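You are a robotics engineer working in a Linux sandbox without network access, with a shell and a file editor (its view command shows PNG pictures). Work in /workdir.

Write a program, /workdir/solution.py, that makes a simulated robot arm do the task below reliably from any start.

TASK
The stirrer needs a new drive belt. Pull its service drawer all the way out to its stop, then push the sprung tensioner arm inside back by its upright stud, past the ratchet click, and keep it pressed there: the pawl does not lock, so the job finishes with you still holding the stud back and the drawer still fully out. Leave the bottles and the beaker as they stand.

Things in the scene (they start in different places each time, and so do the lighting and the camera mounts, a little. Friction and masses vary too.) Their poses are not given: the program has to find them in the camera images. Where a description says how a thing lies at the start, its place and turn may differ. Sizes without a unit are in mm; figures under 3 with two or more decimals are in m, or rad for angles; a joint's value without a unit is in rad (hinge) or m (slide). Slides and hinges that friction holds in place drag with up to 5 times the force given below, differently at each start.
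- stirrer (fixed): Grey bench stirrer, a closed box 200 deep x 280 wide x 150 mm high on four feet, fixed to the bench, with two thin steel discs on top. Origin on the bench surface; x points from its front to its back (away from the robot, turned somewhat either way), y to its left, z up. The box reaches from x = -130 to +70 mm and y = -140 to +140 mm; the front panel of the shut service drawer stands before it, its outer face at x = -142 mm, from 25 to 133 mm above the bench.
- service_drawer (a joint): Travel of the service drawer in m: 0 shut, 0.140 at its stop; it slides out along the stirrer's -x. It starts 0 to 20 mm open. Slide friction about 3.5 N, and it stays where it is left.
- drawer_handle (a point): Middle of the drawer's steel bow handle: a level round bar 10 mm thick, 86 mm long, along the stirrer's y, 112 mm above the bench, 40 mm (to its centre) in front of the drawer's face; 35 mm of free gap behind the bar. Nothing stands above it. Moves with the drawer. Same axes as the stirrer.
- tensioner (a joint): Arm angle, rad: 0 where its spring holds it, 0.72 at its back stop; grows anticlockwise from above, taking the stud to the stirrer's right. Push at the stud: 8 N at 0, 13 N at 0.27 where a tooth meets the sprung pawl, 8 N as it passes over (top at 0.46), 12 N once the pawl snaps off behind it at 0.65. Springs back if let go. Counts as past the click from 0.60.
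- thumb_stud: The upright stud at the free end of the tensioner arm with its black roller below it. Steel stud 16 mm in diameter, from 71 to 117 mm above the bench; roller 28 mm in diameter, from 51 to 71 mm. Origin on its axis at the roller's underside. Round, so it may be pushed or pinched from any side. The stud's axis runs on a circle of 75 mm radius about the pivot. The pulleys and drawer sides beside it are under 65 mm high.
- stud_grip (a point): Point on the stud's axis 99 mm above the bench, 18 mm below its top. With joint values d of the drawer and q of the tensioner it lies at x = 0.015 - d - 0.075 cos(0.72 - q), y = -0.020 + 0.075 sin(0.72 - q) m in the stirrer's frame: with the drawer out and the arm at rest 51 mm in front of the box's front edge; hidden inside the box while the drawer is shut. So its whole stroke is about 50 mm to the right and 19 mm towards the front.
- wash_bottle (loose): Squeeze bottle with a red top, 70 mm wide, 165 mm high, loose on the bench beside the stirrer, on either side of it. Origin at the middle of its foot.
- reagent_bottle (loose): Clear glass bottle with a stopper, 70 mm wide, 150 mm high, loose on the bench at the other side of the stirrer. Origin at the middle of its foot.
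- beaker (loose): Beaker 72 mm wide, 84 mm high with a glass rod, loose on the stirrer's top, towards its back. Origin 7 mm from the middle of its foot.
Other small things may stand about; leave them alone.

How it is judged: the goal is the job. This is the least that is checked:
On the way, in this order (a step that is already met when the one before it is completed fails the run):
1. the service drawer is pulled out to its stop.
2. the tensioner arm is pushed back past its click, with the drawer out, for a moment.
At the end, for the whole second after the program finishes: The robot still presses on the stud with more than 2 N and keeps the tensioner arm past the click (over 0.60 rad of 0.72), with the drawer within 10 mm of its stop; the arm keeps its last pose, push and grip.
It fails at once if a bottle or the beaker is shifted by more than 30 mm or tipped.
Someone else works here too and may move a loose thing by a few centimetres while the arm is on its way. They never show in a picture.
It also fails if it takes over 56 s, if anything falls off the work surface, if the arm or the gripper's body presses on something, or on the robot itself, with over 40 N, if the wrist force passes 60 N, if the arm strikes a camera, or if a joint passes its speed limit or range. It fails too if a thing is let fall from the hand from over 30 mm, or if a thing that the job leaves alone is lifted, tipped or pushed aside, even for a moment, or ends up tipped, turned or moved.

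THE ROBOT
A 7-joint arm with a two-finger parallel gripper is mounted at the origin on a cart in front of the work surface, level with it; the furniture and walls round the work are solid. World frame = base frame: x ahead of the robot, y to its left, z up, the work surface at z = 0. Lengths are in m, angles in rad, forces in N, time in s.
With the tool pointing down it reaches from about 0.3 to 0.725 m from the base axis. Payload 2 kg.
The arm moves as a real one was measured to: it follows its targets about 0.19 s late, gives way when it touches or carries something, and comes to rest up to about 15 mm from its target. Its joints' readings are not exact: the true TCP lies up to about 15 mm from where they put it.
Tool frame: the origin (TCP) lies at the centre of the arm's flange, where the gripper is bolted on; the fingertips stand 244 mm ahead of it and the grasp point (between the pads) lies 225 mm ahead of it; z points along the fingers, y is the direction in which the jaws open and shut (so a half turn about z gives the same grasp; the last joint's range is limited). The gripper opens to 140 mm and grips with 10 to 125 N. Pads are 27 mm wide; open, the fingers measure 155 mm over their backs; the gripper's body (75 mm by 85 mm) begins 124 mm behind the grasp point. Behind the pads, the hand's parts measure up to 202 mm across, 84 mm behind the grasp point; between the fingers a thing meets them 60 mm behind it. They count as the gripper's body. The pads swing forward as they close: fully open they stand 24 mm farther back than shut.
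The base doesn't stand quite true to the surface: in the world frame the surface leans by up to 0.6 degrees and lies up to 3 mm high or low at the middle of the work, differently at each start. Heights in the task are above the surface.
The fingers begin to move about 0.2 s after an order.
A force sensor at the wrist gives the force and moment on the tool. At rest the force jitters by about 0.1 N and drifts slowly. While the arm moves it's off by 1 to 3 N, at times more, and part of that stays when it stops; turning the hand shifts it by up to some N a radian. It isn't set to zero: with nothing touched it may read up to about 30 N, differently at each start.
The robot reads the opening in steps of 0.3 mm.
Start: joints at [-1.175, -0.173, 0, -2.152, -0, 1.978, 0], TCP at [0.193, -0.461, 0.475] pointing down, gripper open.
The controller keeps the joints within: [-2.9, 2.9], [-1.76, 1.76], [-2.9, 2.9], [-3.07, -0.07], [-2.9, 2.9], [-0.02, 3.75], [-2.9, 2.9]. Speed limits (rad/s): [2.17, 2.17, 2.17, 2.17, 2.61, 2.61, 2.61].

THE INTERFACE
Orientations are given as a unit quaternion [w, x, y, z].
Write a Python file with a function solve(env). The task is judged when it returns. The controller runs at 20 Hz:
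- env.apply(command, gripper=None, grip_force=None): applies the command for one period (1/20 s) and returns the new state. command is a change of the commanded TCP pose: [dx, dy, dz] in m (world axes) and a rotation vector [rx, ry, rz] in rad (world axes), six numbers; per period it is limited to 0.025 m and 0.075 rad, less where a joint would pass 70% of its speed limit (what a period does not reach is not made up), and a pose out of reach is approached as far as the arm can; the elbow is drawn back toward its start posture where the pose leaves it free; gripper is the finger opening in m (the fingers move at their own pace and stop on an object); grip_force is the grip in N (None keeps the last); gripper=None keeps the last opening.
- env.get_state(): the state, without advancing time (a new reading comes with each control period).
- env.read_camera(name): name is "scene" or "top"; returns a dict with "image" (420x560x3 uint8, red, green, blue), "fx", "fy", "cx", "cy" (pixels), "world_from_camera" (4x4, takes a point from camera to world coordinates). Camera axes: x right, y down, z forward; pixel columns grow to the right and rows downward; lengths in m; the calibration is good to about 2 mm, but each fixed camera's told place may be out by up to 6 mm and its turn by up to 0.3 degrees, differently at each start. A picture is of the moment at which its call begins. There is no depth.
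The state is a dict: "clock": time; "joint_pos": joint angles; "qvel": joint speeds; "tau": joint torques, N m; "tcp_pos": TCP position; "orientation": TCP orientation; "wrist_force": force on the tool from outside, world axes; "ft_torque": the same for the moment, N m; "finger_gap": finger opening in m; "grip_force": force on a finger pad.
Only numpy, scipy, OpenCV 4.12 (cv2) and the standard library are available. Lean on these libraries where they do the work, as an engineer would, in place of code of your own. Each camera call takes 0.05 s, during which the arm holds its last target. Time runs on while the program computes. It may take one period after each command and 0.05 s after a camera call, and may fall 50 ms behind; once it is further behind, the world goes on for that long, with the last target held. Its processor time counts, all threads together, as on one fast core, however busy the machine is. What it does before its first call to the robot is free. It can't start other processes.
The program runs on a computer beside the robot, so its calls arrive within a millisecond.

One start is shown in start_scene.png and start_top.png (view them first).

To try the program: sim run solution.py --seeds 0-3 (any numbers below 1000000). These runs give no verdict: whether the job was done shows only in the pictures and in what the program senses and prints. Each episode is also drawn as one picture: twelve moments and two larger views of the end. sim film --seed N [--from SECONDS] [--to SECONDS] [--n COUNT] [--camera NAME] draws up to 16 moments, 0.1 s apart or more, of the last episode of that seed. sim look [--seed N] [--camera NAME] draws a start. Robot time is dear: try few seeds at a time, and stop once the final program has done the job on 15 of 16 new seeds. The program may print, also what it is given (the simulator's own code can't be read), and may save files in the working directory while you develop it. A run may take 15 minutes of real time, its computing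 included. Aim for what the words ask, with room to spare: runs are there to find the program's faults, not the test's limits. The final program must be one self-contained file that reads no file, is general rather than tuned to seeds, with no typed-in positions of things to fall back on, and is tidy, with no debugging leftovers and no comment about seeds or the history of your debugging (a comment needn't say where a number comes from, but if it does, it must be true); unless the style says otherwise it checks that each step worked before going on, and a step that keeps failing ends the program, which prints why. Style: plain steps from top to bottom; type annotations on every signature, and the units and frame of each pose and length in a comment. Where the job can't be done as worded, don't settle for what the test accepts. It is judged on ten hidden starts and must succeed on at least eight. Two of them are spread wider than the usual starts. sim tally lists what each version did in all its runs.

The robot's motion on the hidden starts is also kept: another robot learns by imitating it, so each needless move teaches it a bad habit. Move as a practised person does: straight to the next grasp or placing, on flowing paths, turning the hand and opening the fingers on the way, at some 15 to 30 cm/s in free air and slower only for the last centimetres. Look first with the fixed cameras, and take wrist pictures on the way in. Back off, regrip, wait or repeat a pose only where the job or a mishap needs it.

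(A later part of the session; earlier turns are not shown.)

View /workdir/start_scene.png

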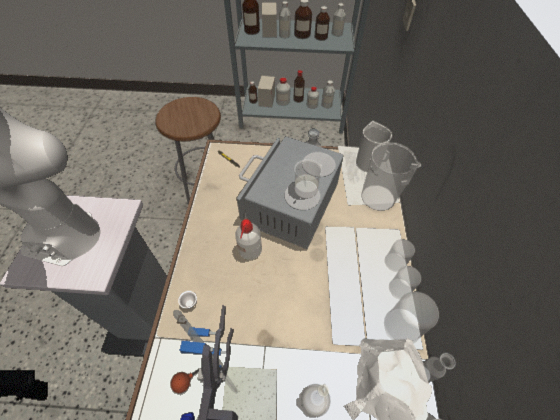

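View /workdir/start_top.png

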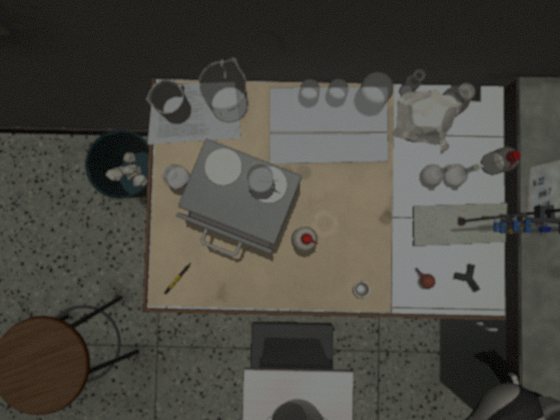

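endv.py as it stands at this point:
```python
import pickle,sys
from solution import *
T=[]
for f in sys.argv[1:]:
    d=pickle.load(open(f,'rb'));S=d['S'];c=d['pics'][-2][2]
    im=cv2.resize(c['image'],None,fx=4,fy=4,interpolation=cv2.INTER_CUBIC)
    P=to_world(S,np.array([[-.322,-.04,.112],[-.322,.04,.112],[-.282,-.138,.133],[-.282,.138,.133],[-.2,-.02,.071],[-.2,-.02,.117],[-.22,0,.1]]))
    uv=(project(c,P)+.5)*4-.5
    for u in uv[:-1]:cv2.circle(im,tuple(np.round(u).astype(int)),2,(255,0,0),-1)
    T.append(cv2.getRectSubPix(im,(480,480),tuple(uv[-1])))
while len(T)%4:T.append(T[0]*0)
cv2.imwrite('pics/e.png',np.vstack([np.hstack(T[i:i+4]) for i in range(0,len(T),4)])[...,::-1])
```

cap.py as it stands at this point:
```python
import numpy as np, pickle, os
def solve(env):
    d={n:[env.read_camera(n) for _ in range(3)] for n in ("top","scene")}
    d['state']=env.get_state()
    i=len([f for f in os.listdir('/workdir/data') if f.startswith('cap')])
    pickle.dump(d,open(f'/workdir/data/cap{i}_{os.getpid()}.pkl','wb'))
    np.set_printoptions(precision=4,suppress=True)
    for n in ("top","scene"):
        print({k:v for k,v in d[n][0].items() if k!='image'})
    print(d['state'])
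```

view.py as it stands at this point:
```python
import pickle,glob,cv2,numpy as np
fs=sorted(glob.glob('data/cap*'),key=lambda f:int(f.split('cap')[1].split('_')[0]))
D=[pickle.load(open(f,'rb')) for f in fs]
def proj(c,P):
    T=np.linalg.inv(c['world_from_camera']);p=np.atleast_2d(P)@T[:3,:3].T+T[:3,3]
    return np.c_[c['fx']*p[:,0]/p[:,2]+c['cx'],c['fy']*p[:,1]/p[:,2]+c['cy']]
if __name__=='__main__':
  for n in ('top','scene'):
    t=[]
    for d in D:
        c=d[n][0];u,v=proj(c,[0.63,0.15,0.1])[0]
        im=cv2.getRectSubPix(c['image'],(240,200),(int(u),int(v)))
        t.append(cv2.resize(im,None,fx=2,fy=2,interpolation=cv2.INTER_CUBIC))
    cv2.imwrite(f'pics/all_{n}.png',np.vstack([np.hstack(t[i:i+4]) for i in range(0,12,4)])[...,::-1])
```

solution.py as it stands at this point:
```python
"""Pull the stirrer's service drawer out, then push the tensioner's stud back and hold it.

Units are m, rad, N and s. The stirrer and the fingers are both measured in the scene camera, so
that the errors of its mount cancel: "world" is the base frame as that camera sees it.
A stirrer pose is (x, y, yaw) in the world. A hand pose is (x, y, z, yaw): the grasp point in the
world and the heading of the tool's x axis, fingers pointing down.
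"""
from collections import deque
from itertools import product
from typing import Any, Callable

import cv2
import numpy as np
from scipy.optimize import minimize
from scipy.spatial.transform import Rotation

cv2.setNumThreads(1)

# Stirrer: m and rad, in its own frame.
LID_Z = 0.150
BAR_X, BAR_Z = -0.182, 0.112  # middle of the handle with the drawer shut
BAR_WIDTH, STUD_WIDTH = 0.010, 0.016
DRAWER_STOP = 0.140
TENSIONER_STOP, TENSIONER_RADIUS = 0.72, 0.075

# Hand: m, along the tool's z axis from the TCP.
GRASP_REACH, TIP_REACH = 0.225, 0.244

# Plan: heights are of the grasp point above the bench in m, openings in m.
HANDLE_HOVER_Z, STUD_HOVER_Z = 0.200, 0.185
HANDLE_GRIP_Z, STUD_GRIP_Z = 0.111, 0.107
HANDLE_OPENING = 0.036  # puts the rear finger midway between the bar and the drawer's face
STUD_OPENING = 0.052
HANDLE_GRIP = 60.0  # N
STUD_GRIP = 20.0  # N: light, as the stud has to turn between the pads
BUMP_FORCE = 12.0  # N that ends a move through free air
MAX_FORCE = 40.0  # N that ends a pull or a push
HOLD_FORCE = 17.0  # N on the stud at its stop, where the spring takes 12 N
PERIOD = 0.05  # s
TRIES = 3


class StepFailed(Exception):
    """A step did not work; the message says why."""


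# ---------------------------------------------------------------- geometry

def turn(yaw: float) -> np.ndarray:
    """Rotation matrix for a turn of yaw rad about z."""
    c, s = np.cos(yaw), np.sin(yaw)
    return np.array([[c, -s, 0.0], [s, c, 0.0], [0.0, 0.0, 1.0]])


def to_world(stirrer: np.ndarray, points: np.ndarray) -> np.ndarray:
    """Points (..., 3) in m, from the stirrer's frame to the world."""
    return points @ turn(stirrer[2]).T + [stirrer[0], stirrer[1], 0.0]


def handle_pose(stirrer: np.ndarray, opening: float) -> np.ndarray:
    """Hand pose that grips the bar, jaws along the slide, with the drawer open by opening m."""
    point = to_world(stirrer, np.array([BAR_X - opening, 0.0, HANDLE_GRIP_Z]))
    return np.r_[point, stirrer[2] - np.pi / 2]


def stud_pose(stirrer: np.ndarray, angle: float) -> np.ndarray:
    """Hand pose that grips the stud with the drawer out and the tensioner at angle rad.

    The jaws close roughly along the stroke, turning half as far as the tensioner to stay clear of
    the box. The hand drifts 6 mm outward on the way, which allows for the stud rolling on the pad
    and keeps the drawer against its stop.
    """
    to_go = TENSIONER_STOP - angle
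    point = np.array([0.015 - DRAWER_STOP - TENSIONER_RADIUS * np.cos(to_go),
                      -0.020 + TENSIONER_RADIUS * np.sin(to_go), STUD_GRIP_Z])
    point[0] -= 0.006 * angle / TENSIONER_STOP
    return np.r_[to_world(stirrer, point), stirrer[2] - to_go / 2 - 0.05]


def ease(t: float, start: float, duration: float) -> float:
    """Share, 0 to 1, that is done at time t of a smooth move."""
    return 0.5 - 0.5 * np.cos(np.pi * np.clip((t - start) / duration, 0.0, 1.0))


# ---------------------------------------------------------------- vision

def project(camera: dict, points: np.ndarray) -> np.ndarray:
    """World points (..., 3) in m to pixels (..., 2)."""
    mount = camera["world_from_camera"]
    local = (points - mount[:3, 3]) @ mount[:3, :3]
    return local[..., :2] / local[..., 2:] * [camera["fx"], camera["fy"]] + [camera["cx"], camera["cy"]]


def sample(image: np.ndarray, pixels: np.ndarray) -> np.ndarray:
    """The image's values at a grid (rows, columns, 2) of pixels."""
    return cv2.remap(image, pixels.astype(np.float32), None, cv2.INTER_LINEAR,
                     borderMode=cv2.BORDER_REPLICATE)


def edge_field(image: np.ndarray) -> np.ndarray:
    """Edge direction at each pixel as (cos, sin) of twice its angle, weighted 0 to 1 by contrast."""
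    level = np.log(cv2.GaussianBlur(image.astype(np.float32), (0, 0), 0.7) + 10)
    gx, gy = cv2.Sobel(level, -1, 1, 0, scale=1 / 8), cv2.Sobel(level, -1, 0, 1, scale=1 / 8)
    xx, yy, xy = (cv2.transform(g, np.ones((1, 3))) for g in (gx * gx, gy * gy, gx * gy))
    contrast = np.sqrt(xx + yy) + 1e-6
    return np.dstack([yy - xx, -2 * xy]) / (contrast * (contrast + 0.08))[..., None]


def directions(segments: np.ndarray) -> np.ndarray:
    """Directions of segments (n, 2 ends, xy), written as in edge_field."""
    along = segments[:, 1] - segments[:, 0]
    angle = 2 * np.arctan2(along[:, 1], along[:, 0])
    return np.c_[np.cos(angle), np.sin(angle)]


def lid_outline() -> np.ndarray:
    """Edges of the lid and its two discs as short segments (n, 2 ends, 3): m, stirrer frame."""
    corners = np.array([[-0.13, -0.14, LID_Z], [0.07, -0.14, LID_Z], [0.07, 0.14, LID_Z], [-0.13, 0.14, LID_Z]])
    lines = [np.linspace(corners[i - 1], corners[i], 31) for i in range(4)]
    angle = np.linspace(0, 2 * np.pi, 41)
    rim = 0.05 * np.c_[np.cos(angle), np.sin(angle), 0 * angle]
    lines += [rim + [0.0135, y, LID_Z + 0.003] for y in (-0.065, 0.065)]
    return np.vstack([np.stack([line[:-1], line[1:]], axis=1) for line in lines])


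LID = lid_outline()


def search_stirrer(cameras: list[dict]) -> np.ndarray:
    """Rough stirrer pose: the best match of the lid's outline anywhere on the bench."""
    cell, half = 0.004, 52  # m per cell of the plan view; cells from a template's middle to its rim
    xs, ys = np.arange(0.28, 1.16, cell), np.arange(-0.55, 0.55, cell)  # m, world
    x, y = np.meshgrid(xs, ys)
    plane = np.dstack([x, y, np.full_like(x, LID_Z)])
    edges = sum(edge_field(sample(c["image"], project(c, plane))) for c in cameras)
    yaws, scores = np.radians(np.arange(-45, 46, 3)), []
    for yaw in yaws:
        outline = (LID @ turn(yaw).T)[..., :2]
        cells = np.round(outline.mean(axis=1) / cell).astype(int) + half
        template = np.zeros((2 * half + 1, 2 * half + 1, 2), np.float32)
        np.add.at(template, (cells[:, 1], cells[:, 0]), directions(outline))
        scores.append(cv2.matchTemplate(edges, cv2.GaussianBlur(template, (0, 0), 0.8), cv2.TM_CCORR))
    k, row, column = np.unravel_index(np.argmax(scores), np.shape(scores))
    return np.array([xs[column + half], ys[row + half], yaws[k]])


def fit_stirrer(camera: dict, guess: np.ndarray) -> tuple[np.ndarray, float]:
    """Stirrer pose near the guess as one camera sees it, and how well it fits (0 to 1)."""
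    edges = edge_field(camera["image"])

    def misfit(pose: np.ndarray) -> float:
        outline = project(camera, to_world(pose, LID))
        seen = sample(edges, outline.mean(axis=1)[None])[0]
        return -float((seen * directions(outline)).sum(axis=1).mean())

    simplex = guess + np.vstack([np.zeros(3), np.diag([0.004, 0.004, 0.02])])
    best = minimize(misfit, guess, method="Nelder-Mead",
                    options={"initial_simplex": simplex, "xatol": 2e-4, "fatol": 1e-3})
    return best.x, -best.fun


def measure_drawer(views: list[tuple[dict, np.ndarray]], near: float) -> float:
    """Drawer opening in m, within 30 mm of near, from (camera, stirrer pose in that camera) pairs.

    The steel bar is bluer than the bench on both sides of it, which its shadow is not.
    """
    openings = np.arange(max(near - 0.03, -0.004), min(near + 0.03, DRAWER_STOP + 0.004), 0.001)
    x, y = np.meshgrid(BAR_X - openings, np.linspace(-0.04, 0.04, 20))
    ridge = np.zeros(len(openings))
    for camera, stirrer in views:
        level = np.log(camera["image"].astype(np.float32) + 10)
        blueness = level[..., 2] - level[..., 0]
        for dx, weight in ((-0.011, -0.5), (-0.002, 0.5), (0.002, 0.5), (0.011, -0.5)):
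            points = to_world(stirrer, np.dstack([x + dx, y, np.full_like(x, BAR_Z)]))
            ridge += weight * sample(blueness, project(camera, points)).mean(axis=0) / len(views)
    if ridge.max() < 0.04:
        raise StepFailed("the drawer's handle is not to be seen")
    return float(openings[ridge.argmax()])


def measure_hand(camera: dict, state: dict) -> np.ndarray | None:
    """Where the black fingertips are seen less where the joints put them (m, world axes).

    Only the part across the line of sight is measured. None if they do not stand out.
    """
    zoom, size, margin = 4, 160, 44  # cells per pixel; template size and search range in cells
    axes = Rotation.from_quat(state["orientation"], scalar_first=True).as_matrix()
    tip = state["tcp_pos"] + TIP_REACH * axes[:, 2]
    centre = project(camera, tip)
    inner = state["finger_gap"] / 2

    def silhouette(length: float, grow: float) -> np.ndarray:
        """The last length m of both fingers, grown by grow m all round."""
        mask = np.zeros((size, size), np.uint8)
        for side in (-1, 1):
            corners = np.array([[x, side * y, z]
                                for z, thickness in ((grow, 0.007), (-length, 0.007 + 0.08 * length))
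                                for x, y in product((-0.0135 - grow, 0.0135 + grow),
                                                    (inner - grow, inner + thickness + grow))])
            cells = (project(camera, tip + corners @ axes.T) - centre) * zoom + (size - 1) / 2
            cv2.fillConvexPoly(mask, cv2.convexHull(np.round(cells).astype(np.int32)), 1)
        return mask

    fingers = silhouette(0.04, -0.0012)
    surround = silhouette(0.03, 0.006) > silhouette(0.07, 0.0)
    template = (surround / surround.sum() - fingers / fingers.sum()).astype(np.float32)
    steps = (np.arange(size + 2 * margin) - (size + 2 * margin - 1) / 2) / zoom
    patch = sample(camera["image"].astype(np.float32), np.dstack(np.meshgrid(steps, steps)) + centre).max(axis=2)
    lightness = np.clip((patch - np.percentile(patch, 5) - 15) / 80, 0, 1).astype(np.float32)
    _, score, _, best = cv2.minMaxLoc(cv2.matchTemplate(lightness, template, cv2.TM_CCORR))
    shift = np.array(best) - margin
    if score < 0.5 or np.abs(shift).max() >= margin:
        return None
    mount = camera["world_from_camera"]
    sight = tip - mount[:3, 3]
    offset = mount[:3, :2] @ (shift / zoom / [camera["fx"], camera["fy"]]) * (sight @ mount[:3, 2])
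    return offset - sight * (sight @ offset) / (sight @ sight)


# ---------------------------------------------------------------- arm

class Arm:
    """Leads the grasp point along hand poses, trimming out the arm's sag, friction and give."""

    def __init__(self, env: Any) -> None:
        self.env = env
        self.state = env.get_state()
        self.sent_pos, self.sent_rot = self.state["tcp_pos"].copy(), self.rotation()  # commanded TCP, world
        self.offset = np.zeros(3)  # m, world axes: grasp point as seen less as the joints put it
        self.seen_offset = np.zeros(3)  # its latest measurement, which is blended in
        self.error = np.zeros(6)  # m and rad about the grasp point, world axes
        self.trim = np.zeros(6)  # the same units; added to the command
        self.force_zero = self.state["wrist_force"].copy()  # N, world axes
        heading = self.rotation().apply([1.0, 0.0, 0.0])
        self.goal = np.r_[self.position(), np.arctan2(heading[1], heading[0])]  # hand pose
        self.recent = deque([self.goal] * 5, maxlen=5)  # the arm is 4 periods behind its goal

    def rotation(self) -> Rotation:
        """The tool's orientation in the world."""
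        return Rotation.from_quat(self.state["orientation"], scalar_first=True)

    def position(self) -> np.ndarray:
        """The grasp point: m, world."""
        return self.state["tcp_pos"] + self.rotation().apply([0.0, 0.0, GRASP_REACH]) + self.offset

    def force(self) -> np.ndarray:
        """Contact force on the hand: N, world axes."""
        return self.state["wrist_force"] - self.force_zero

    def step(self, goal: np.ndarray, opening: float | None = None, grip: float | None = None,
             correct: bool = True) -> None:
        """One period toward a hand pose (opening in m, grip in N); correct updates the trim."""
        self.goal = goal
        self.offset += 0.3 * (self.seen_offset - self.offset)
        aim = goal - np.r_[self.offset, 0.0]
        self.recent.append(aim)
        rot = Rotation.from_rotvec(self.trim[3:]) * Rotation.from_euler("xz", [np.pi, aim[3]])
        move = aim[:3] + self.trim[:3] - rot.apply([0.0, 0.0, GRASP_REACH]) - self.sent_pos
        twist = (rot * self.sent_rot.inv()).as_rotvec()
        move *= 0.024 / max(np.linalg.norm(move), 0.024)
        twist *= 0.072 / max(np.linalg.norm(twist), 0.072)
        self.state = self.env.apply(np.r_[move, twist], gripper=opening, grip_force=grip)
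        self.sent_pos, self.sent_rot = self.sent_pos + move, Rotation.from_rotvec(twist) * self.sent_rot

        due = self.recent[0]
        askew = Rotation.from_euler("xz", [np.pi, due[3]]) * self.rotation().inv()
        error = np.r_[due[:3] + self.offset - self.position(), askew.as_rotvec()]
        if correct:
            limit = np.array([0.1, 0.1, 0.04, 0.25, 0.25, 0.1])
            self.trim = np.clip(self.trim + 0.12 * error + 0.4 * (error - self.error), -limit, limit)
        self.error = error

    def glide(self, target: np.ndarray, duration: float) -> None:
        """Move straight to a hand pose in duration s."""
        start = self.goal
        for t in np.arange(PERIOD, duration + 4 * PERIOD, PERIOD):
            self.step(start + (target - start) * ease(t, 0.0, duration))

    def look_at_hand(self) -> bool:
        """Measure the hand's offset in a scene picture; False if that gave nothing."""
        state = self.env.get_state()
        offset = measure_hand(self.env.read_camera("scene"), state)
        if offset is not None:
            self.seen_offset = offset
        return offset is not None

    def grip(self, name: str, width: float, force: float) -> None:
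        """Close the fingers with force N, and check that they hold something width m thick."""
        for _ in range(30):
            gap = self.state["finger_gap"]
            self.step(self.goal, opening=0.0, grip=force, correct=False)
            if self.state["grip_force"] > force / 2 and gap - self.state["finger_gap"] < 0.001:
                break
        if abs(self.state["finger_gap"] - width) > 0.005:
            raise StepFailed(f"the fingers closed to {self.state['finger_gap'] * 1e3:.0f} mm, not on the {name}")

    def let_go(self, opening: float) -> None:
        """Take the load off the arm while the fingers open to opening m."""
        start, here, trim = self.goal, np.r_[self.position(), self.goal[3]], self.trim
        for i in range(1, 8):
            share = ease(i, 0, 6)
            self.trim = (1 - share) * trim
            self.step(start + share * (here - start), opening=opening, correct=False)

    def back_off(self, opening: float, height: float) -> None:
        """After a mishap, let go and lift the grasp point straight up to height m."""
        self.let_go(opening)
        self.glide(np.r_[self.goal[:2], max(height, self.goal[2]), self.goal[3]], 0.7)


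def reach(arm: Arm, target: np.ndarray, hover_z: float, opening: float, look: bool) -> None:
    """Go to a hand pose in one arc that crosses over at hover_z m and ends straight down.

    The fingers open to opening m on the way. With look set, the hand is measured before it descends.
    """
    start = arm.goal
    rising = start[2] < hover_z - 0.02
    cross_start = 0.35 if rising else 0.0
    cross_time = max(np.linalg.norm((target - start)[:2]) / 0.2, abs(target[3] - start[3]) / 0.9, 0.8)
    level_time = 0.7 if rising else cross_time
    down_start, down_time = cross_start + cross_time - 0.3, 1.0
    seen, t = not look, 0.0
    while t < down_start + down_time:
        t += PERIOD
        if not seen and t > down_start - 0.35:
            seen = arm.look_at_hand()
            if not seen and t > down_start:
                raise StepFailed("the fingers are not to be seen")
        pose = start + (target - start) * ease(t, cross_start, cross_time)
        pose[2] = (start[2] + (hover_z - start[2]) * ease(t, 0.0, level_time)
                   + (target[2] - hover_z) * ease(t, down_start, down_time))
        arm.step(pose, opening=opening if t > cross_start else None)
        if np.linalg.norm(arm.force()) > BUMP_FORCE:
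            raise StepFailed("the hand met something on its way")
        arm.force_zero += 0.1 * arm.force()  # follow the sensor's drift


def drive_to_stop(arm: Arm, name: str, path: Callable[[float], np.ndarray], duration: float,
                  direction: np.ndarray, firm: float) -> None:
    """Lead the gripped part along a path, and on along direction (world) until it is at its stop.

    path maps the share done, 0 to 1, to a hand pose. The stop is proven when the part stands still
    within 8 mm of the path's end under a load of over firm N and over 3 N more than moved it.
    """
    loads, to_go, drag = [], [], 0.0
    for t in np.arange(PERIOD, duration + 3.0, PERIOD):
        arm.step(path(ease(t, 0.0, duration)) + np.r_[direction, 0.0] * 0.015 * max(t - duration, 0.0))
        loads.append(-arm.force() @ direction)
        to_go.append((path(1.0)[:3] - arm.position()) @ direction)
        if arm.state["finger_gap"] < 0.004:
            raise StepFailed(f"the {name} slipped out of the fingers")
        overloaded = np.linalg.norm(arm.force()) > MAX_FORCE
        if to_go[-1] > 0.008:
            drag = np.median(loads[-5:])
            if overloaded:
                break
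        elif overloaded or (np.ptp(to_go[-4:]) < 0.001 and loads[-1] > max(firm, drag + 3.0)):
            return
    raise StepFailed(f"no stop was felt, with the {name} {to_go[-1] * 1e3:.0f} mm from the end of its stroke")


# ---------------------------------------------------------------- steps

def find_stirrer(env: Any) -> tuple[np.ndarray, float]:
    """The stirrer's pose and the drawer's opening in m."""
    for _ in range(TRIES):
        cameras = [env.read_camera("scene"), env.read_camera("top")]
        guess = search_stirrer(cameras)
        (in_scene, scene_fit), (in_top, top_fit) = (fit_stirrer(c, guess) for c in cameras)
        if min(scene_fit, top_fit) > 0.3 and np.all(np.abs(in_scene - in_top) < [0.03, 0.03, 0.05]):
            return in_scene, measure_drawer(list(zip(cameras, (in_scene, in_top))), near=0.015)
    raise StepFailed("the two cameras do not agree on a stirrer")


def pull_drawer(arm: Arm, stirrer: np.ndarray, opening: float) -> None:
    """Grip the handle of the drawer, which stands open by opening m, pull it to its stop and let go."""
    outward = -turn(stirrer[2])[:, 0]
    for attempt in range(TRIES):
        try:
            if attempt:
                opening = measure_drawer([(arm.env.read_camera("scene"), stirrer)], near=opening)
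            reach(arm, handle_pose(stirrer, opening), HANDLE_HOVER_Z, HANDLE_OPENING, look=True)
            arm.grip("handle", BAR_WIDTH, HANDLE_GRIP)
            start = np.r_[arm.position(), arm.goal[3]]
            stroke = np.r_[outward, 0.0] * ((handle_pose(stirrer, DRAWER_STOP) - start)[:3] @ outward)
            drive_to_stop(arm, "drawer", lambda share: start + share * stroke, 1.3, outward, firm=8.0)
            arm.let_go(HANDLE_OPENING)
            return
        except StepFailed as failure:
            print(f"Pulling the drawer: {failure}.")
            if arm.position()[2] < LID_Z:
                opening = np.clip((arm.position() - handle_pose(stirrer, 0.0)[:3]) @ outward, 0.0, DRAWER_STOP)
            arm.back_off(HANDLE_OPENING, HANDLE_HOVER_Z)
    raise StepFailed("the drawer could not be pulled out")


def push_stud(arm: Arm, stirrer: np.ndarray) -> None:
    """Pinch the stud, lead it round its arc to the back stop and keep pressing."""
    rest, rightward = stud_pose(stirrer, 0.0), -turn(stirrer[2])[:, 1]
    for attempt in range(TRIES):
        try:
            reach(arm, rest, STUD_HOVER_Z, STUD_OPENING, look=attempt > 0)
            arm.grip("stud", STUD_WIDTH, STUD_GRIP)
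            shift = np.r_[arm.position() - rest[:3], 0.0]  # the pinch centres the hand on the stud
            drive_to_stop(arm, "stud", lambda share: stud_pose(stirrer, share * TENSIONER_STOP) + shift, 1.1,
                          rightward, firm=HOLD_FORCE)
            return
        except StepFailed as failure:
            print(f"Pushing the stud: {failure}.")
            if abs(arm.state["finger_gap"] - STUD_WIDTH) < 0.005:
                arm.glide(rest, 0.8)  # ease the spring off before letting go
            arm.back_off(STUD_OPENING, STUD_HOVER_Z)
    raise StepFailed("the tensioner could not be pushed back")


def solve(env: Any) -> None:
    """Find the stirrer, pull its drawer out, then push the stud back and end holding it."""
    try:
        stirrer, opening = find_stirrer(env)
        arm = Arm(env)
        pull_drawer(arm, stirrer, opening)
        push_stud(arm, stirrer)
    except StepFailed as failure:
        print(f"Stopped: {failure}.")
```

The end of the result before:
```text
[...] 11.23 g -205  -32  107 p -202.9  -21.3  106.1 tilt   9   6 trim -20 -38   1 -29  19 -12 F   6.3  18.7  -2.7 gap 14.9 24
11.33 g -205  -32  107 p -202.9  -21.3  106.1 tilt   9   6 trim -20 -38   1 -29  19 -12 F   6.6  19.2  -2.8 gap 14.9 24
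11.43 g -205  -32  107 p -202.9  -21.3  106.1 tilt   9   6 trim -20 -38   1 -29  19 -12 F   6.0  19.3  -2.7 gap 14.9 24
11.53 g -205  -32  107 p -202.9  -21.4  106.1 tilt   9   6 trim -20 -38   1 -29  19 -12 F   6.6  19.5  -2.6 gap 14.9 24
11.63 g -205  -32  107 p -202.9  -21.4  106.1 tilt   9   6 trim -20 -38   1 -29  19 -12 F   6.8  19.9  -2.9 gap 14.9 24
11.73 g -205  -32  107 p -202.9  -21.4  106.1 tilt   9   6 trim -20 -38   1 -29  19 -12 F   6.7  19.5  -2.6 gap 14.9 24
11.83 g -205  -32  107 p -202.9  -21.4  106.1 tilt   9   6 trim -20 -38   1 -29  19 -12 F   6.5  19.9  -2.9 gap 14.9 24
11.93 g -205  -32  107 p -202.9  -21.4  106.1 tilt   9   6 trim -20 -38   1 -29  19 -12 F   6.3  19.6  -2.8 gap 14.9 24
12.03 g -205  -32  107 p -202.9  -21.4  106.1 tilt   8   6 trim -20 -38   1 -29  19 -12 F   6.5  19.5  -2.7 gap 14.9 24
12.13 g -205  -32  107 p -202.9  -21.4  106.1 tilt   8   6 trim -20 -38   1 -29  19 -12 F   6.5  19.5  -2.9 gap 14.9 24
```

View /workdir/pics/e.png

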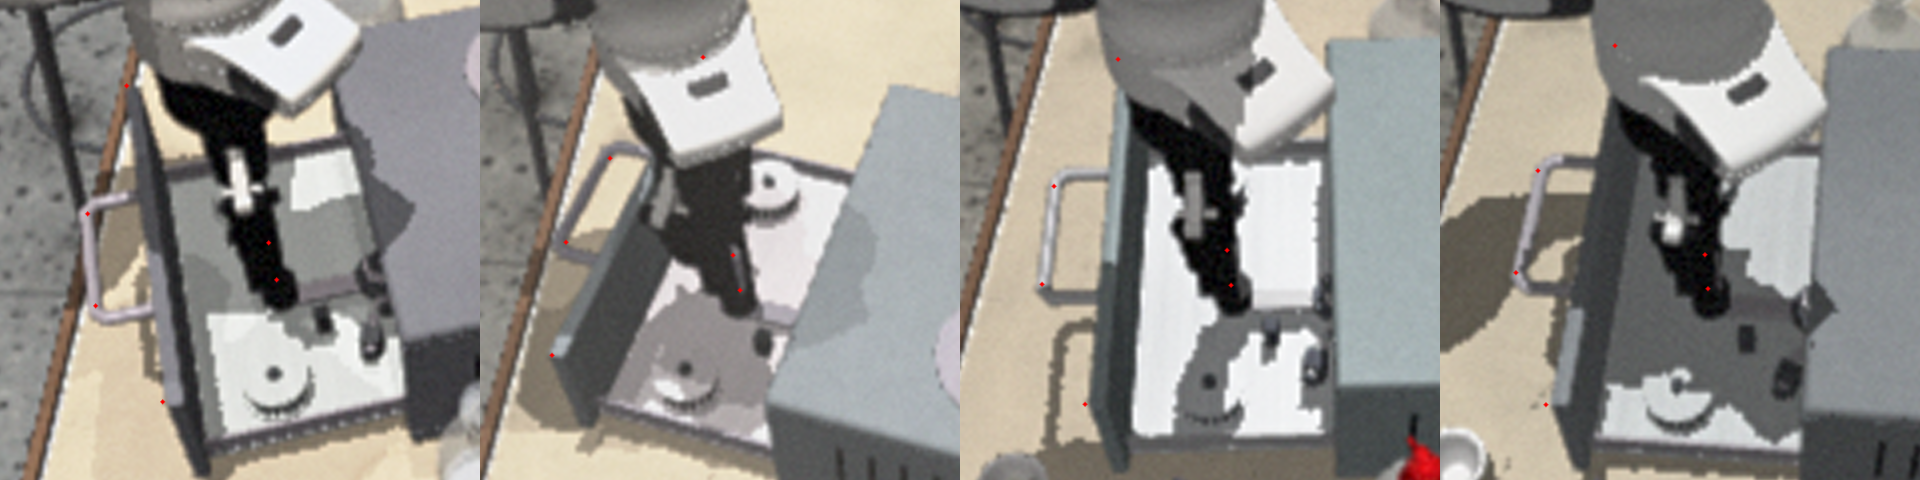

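```bash
cd /workdir; python3 - <<'E'
s=open('solution.py').read()
def rep(a,b):
    global s
    assert s.count(a)==1,a
    s=s.replace(a,b)
rep("direction: np.ndarray, firm: float) -> None:","direction: np.ndarray, within: float, firm: float) -> None:")
rep('''The stop is proven when the part stands still
    within 8 mm of the path's end under a load of over firm N and over 3 N more than moved it.''','''The stop is proven when the part stands still,
    at most within m short of the path's end, under over firm N and 5 N more than it took to move it.''')
rep("* 0.015 * max","* 0.025 * max")
rep("if to_go[-1] > 0.008:","if to_go[-1] > within:")
rep("drag + 3.0","drag + 5.0")
rep("1.3, outward, firm=8.0)","1.3,\n                          outward, within=0.008, firm=8.0)")
rep("rightward, firm=HOLD_FORCE)","rightward, within=0.003, firm=HOLD_FORCE)")
open('solution.py','w').write(s)
E
cat > fault.txt <<'E'
_r=reach;_n=[0]
def reach(arm,target,*a,**k):
    _n[0]+=1;R=turn(_S[0][0][2]);t=target.copy()
    if _n[0]==1:t[:3]+=R@[-.021,0,0]
    if _n[0]==3:t[:3]+=R@[-.035,0,0]
    return _r(arm,t,*a,**k)
E
rm data/run*; cat solution.py wrap.txt fault.txt > devf.py; sim run devf.py --seeds 6-7
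```

```text
seed 6: ran (20.47 s, 0.12 s of it while the program computed)
  peaks (forces smoothed over 0.04 s; joint_speed as a share of its limit): {'wrist_N': 31.51, 'joint_speed': 0.54}
  printed:
    Pulling the drawer: the hand met something on its way.
    Pushing the stud: the fingers closed to 0 mm, not on the stud.
    stirrer [ 0.673  0.078 -0.205] 0.006 off [-5.8  4.   4.9] t 18.07 [-204.3  -23.9  106.6] [ 4.4 20.7 -4.9] 0.0152
    after 1 s [-204.2  -24.1  106.6] [ 3.2 23.2 -4.6] 0.0152
seed 7: ran (20.15 s, 0.1 s of it while the program computed)
  peaks (forces smoothed over 0.04 s; joint_speed as a share of its limit): {'wrist_N': 30.06, 'joint_speed': 0.52}
  printed:
    Pulling the drawer: the hand met something on its way.
    Pushing the stud: the fingers closed to 0 mm, not on the stud.
    stirrer [ 0.699  0.001 -0.159] 0.016 off [-7.9  3.9  4.6] t 17.75 [-203.8  -23.7  105.9] [ 4.8 22.  -4.2] 0.0149
    after 1 s [-203.8  -24.   105.9] [ 4.4 24.9 -4.3] 0.0149
seed 6 drawn, picture: /workdir/pics/film_23_6.png
seed 7 drawn, picture: /workdir/pics/film_23_7.png
2 run
```

```bash
cd /workdir; python3 - <<'E'
s=open('solution.py').read()
a='''        push_stud(arm, stirrer)
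'''
s=s.replace(a,a+'''        print(f"Drawer out; holding the stud at its back stop with {np.linalg.norm(arm.force()):.0f} N.")
''')
open('solution.py','w').write(s)
E
rm data/run*; cat solution.py wrap.txt > dev.py; sim run dev.py --seeds 100-107 | grep -v drawn; python3 endv.py data/run*
cat > mg.py <<'E'
import pickle,glob,solution
from solution import *
np.set_printoptions(precision=1,suppress=True)
_m=cv2.minMaxLoc;sc=[]
def m(x): r=_m(x);sc.append(r[1]);return r
cv2.minMaxLoc=m
for f in sorted(glob.glob('data/run*')):
    d=pickle.load(open(f,'rb'));S=d['S'];R=turn(S[2]);o=np.r_[S[:2],0]
    P=np.array([(s['tcp_pos']+Rotation.from_quat(s['orientation'],scalar_first=True).apply([0,0,.225])+off-o)@R*1e3 for s,g,off,*_ in d['log']])
    G=np.array([l[0]['grip_force'] for l in d['log']])>10;on=np.flatnonzero(G[1:]&~G[:-1])+1;off=np.flatnonzero(~G[1:]&G[:-1])
    n,st,c=d['pics'][2];measure_hand(c,st)
    low=np.flatnonzero(P[:on[0],2]<155)
    print(f[9:],'score %.2f'%sc[-1],'npics',len(d['pics'])-2,'descent dx vs grip',(P[low,0]-P[on[0]+2,0])[[0,1,2,3,4]],'stop x %.1f'%P[off[0]-4,0],'pull %.1f+%.0f'%(P[on[0]+2,0]-P[off[0]-4,0],d['d']*1e3),'pinch',P[on[1]+1,:2]-[-181.4,29.5],'stroke',P[-1,:2]-P[on[1]+1,:2])
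E
python3 mg.py
```

View /workdir/pics/e.png

```text
seed 100: ran (14.13 s, 0.13 s of it while the program computed)
  peaks (forces smoothed over 0.04 s; joint_speed as a share of its limit): {'wrist_N': 22.72, 'joint_speed': 0.59}
  printed:
    Drawer out; holding the stud at its back stop with 22 N.
    stirrer [ 0.693  0.051 -0.513] 0.012 off [-3.2  5.9  5.3] t 11.73 [-202.9  -20.5  106.3] [ 4.5 20.6 -5.9] 0.0149
    after 1 s [-202.9  -20.7  106.3] [ 4.6 22.3 -6.3] 0.0149
seed 101: ran (13.23 s, 0.13 s of it while the program computed)
  peaks (forces smoothed over 0.04 s; joint_speed as a share of its limit): {'wrist_N': 33.04, 'joint_speed': 0.49}
  printed:
    Drawer out; holding the stud at its back stop with 21 N.
    stirrer [ 0.689  0.024 -0.006] 0.009 off [-1.   6.2  3.8] t 10.83 [-202.8  -20.1  106.4] [ 2.4 20.9 -0.1] 0.0145
    after 1 s [-202.8  -20.3  106.4] [ 2.7 23.4 -0.8] 0.0145
seed 102: ran (13.38 s, 0.13 s of it while the program computed)
  peaks (forces smoothed over 0.04 s; joint_speed as a share of its limit): {'wrist_N': 28.57, 'joint_speed': 0.48}
  printed:
    Drawer out; holding the stud at its back stop with 23 N.
    stirrer [0.642 0.1   0.085] 0.005 off [-5.4  4.4  4.8] t 10.98 [-202.   -16.5  106.2] [ 2.6 22.9 -0.7] 0.0149
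    after 1 s [-202.   -16.8  106.3] [ 3.  26.7 -1.8] 0.0149
seed 103: stopped at 0.52 s: the program stopped with an error, or used up its computing time (0.52 s, 0.22 s of it while the program computed)
  peaks (forces smoothed over 0.04 s; joint_speed as a share of its limit): {'wrist_N': 0.05, 'joint_speed': 0.0}
  printed:
    Traceback (most recent call last):
      File "/workdir/dev.py", line 446, in solve
        e=_Env(env);_solve(e);a=_A[0];S,d=_S[0];R=turn(S[2]);t=env.get_state()['clock']
                                ~~^^^
    IndexError: list index out of range
    Stopped: the two cameras do not agree on a stirrer.
seed 104: ran (13.86 s, 0.11 s of it while the program computed)
  peaks (forces smoothed over 0.04 s; joint_speed as a share of its limit): {'wrist_N': 23.47, 'joint_speed': 0.53}
  printed:
    Drawer out; holding the stud at its back stop with 21 N.
    stirrer [0.677 0.169 0.012] 0.007 off [-4.   2.5  3.1] t 11.46 [-201.3  -15.8  106.3] [ 2.3 21.2 -2.9] 0.0149
    after 1 s [-201.3  -16.1  106.3] [ 1.8 23.8 -3.5] 0.0149
seed 105: ran (13.92 s, 0.12 s of it while the program computed)
  peaks (forces smoothed over 0.04 s; joint_speed as a share of its limit): {'wrist_N': 22.26, 'joint_speed': 0.55}
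  printed:
    Drawer out; holding the stud at its back stop with 20 N.
    stirrer [ 0.74   0.049 -0.263] 0.012 off [-9.   4.7  5.5] t 11.52 [-203.7  -24.4  106.1] [ 1.7 20.1 -1.7] 0.0152
    after 1 s [-203.7  -24.6  106.1] [ 1.8 21.8 -2.1] 0.0152
seed 106: ran (13.21 s, 0.11 s of it while the program computed)
  peaks (forces smoothed over 0.04 s; joint_speed as a share of its limit): {'wrist_N': 21.4, 'joint_speed': 0.48}
  printed:
    Drawer out; holding the stud at its back stop with 19 N.
    stirrer [ 0.784 -0.053 -0.019] 0.008 off [-3.5  8.8  5.2] t 10.81 [-203.   -21.4  105.4] [ 2.8 18.9  0.7] 0.0149
    after 1 s [-203.   -21.5  105.4] [ 3.  19.9  0.4] 0.0149
seed 107: ran (13.5 s, 0.1 s of it while the program computed)
  peaks (forces smoothed over 0.04 s; joint_speed as a share of its limit): {'wrist_N': 24.32, 'joint_speed': 0.47}
  printed:
    Drawer out; holding the stud at its back stop with 23 N.
    stirrer [0.721 0.121 0.282] 0.005 off [-0.9  3.5  2.5] t 11.1 [-201.9  -18.3  106.6] [ 8.  21.2 -2.1] 0.0149
    after 1 s [-201.9  -18.5  106.6] [ 8.6 23.2 -2.9] 0.0149
8 run
642_100.pkl score 0.92 npics 3 descent dx vs grip [-1.  -1.9 -3.  -3.9 -4.7] stop x -320.3 pull 138.0+5 pinch [2.5 5.5] stroke [-23.1 -51.9]
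677_169.pkl score 0.91 npics 3 descent dx vs grip [ 2.5  1.7  0.7 -0.6 -1.7] stop x -321.3 pull 135.1+7 pinch [2.2 5.6] stroke [-22.1 -51.2]
688_24.pkl score 0.92 npics 3 descent dx vs grip [ 0.9  0.2 -0.8 -1.8 -2.7] stop x -318.3 pull 131.0+9 pinch [1.4 3.4] stroke [-22.8 -53.2]
693_50.pkl score 0.85 npics 3 descent dx vs grip [4.  3.3 2.3 1.2 0.2] stop x -326.5 pull 133.0+12 pinch [ 0.2 -0.2] stroke [-21.7 -50. ]
721_121.pkl score 0.78 npics 3 descent dx vs grip [ 1.6  1.1  0.4 -0.5 -1.4] stop x -318.6 pull 134.8+5 pinch [1.6 4.9] stroke [-22.2 -52.9]
740_49.pkl score 0.93 npics 3 descent dx vs grip [ 3.6  3.1  2.2  1.1 -0.1] stop x -323.4 pull 131.4+12 pinch [-0.3 -2.4] stroke [-22.  -51.7]
784_-52.pkl score 0.87 npics 3 descent dx vs grip [1.6 2.2 2.1 1.5 0.5] stop x -321.3 pull 132.9+8 pinch [0.7 1.2] stroke [-22.3 -52.2]
```

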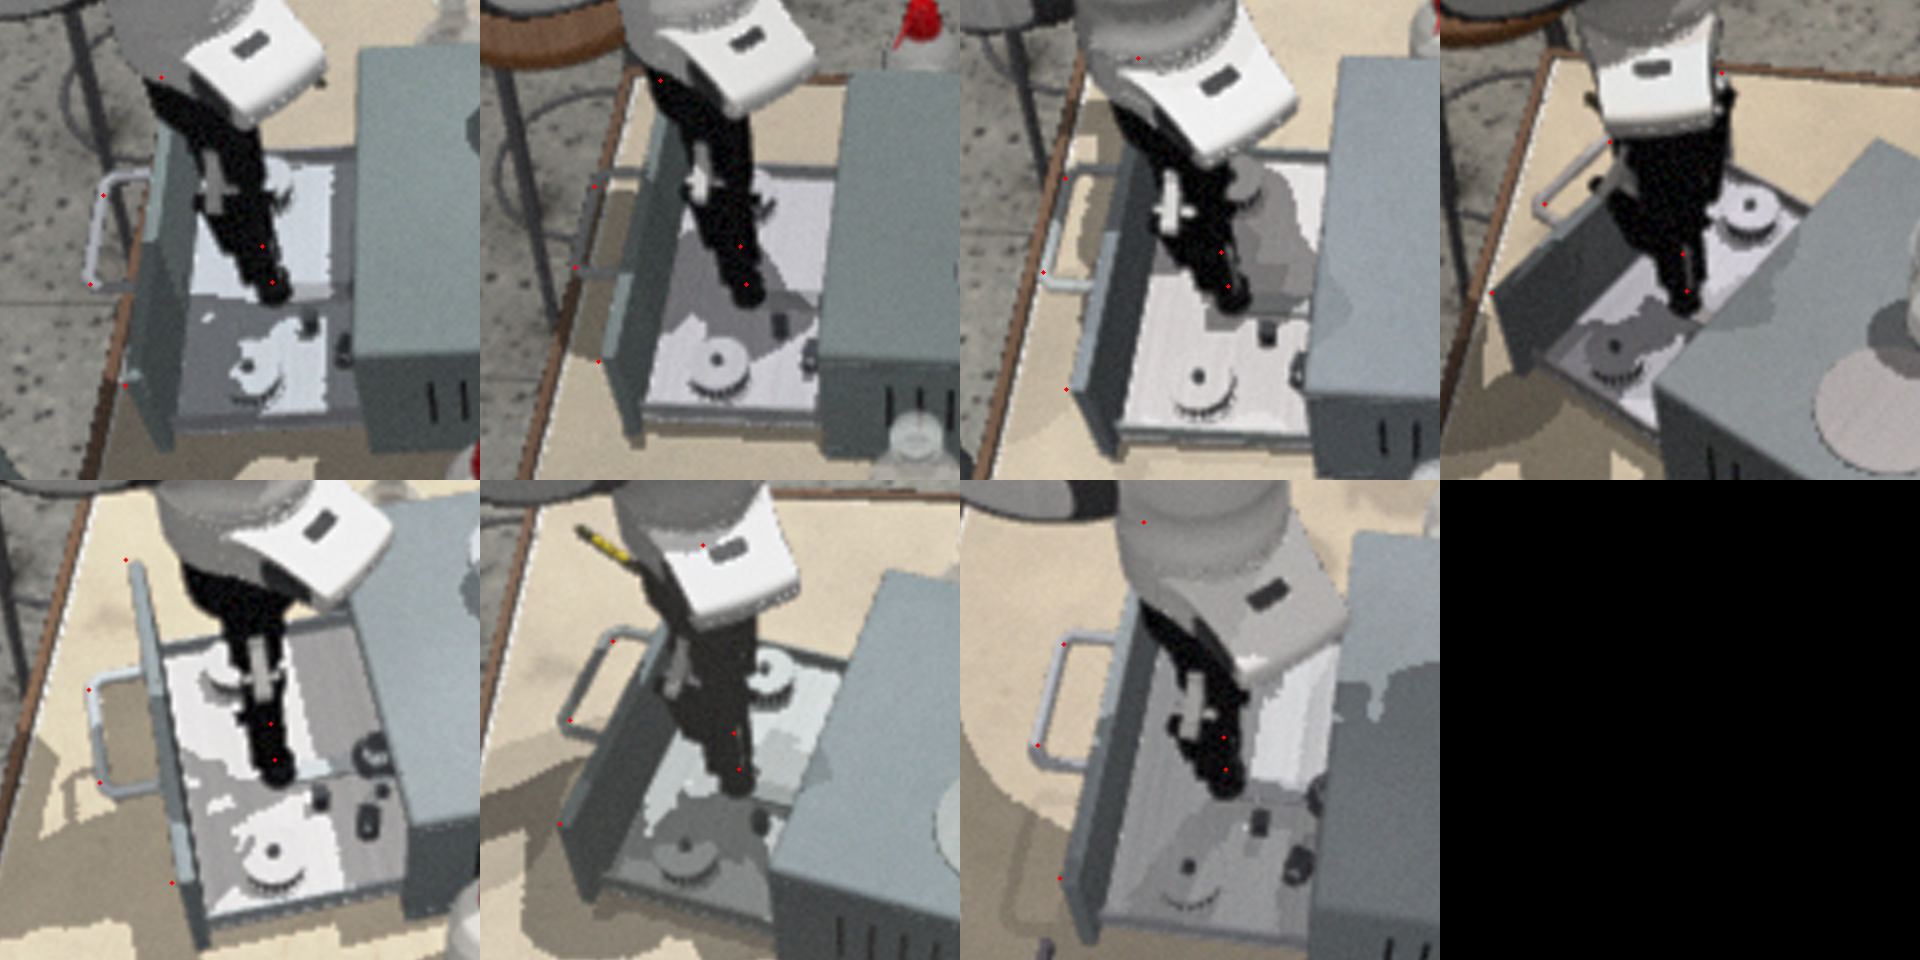

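```bash
cd /workdir; sim run cap.py --seeds 103 | grep ^seed; sim run cap.py --seeds 200-229 | grep -c ^seed; cat > pt.py <<'E'
from solution import *
from view import D
import time
np.set_printoptions(precision=3,suppress=True);T=[]
for i,d in enumerate(D):
    cams=[d['scene'][0],d['top'][0]];t=time.process_time();g=search_stirrer(cams);F=[fit_stirrer(c,g) for c in cams];t=time.process_time()-t
    try:o=[measure_drawer([(c,f[0])],.015) for c,f in zip(cams,F)]
    except StepFailed:o=[-1,-1]
    print(i,F[0][0],F[1][0]-F[0][0],np.array([F[0][1],F[1][1]]),np.array(o),round(t,2))
    if min(F[0][1],F[1][1])<.42 or i==12:
      for c,f in zip(cams,F):
        im=cv2.resize(c['image'],None,fx=3,fy=3,interpolation=cv2.INTER_CUBIC)
        uv=(project(c,to_world(f[0],LID[:,0]))+.5)*3-.5
        for u in uv:cv2.circle(im,tuple(np.round(u).astype(int)),1,(255,0,0),-1)
        T.append(cv2.getRectSubPix(im,(600,600),tuple(uv.mean(0))))
cv2.imwrite('pics/r.png',np.vstack([np.hstack(T[0::2]),np.hstack(T[1::2])])[...,::-1])
E
python3 pt.py
```

View /workdir/pics/r.png

```text
seed 103: ran (1.6 s)
30
0 [ 0.684  0.046 -0.14 ] [ 0.005 -0.004  0.003] [0.595 0.588] [0.014 0.011] 0.14
1 [ 0.682  0.106 -0.162] [-0.008  0.01  -0.006] [0.637 0.557] [0.018 0.016] 0.13
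2 [0.718 0.011 0.115] [ 0.008 -0.001 -0.005] [0.534 0.485] [0.013 0.015] 0.13
3 [ 0.747 -0.026  0.046] [ 0.001 -0.001 -0.004] [0.557 0.582] [0.012 0.013] 0.14
4 [ 0.692  0.024 -0.203] [ 0.001 -0.001 -0.009] [0.533 0.513] [0.022 0.021] 0.13
5 [0.675 0.132 0.27 ] [-0.002  0.003 -0.012] [0.581 0.59 ] [0.01 0.01] 0.13
6 [ 0.672  0.078 -0.204] [ 0.003 -0.007 -0.004] [0.538 0.508] [0.004 0.007] 0.13
7 [ 0.699  0.001 -0.16 ] [ 0.004 -0.001 -0.007] [0.557 0.494] [0.016 0.015] 0.13
8 [0.737 0.073 0.193] [-0.005  0.001  0.013] [0.582 0.613] [0.011 0.012] 0.13
9 [ 0.778 -0.01   0.149] [ 0.011 -0.    -0.018] [0.555 0.532] [0.014 0.015] 0.13
10 [ 0.721  0.062 -0.208] [-0.003 -0.004 -0.008] [0.594 0.572] [0.017 0.014] 0.13
11 [ 0.74  -0.017 -0.212] [-0.003  0.004  0.005] [0.57  0.549] [0.01  0.009] 0.13
12 [ 0.749 -0.062 -0.046] [ 0.005 -0.006 -0.013] [0.506 0.242] [0.001 0.005] 0.13
13 [ 0.715  0.099 -0.354] [-0.006  0.009  0.011] [0.569 0.555] [0.    0.003] 0.12
14 [0.66  0.005 0.048] [-0.002 -0.006 -0.011] [0.573 0.507] [0.009 0.01 ] 0.12
15 [0.665 0.065 0.335] [ 0.007  0.005 -0.005] [0.451 0.53 ] [0.006 0.009] 0.13
16 [ 0.778 -0.053  0.006] [-0.003  0.005  0.   ] [0.569 0.496] [0.014 0.013] 0.12
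17 [ 0.753  0.113 -0.092] [ 0.003 -0.002  0.014] [0.534 0.5  ] [0.005 0.005] 0.12
18 [ 0.654 -0.086 -0.593] [ 0.002 -0.001 -0.006] [0.491 0.532] [0.007 0.006] 0.12
19 [ 0.724 -0.007  0.076] [-0.     0.001  0.002] [0.589 0.549] [0.009 0.009] 0.12
20 [0.757 0.024 0.027] [-0.006  0.001  0.001] [0.595 0.586] [0.016 0.015] 0.12
21 [ 0.658  0.035 -0.445] [ 0.005 -0.012 -0.004] [0.556 0.544] [0.003 0.004] 0.12
22 [0.674 0.178 0.322] [-0.003 -0.004 -0.011] [0.505 0.531] [0.006 0.006] 0.13
23 [ 0.782 -0.052  0.094] [ 0.001 -0.013  0.009] [0.599 0.562] [0.004 0.004] 0.13
24 [ 0.702 -0.004 -0.162] [-0.001  0.004 -0.013] [0.459 0.422] [0.018 0.017] 0.13
25 [ 0.758 -0.011 -0.082] [ 0.006 -0.002  0.009] [0.515 0.508] [0.017 0.018] 0.13
26 [0.708 0.019 0.267] [-0.005  0.008 -0.001] [0.494 0.528] [0.006 0.006] 0.12
27 [0.743 0.053 0.024] [-0.002  0.003 -0.008] [0.549 0.504] [0.006 0.008] 0.12
28 [ 0.784 -0.052 -0.204] [-0.007  0.001  0.002] [0.502 0.553] [0.006 0.006] 0.12
29 [0.75  0.141 0.017] [-0.     0.005 -0.006] [0.588 0.625] [0.01  0.008] 0.12
30 [ 0.77  -0.025  0.002] [ 0.002  0.002 -0.009] [0.573 0.585] [0.013 0.01 ] 0.13
31 [0.654 0.099 0.501] [-0.003 -0.007 -0.002] [0.563 0.516] [0.019 0.018] 0.12
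32 [0.722 0.056 0.046] [-0.005 -0.     0.009] [0.573 0.564] [0.014 0.012] 0.12
33 [ 0.777 -0.028  0.071] [0.002 0.008 0.004] [0.554 0.534] [0.011 0.011] 0.13
34 [0.748 0.103 0.201] [-0.01   0.009  0.001] [0.485 0.516] [0.002 0.002] 0.13
35 [0.659 0.05  0.061] [-0.001 -0.003  0.012] [0.574 0.577] [0.001 0.003] 0.13
36 [ 0.71   0.091 -0.277] [-0.006  0.013 -0.006] [0.513 0.43 ] [0.014 0.011] 0.13
37 [0.645 0.071 0.168] [ 0.     0.001 -0.004] [0.539 0.518] [0.018 0.017] 0.13
38 [ 0.696  0.026 -0.421] [-0.004  0.008  0.007] [0.523 0.555] [0.017 0.016] 0.13
39 [0.664 0.074 0.045] [ 0.007 -0.008 -0.   ] [0.625 0.525] [0.012 0.012] 0.13
40 [ 0.658  0.096 -0.223] [-0.007  0.001 -0.002] [0.568 0.48 ] [0.013 0.012] 0.13
41 [0.744 0.088 0.052] [ 0.004 -0.001 -0.007] [0.548 0.609] [0.014 0.015] 0.12
42 [0.676 0.103 0.195] [-0.009  0.006 -0.013] [0.529 0.504] [0.004 0.003] 0.12
```

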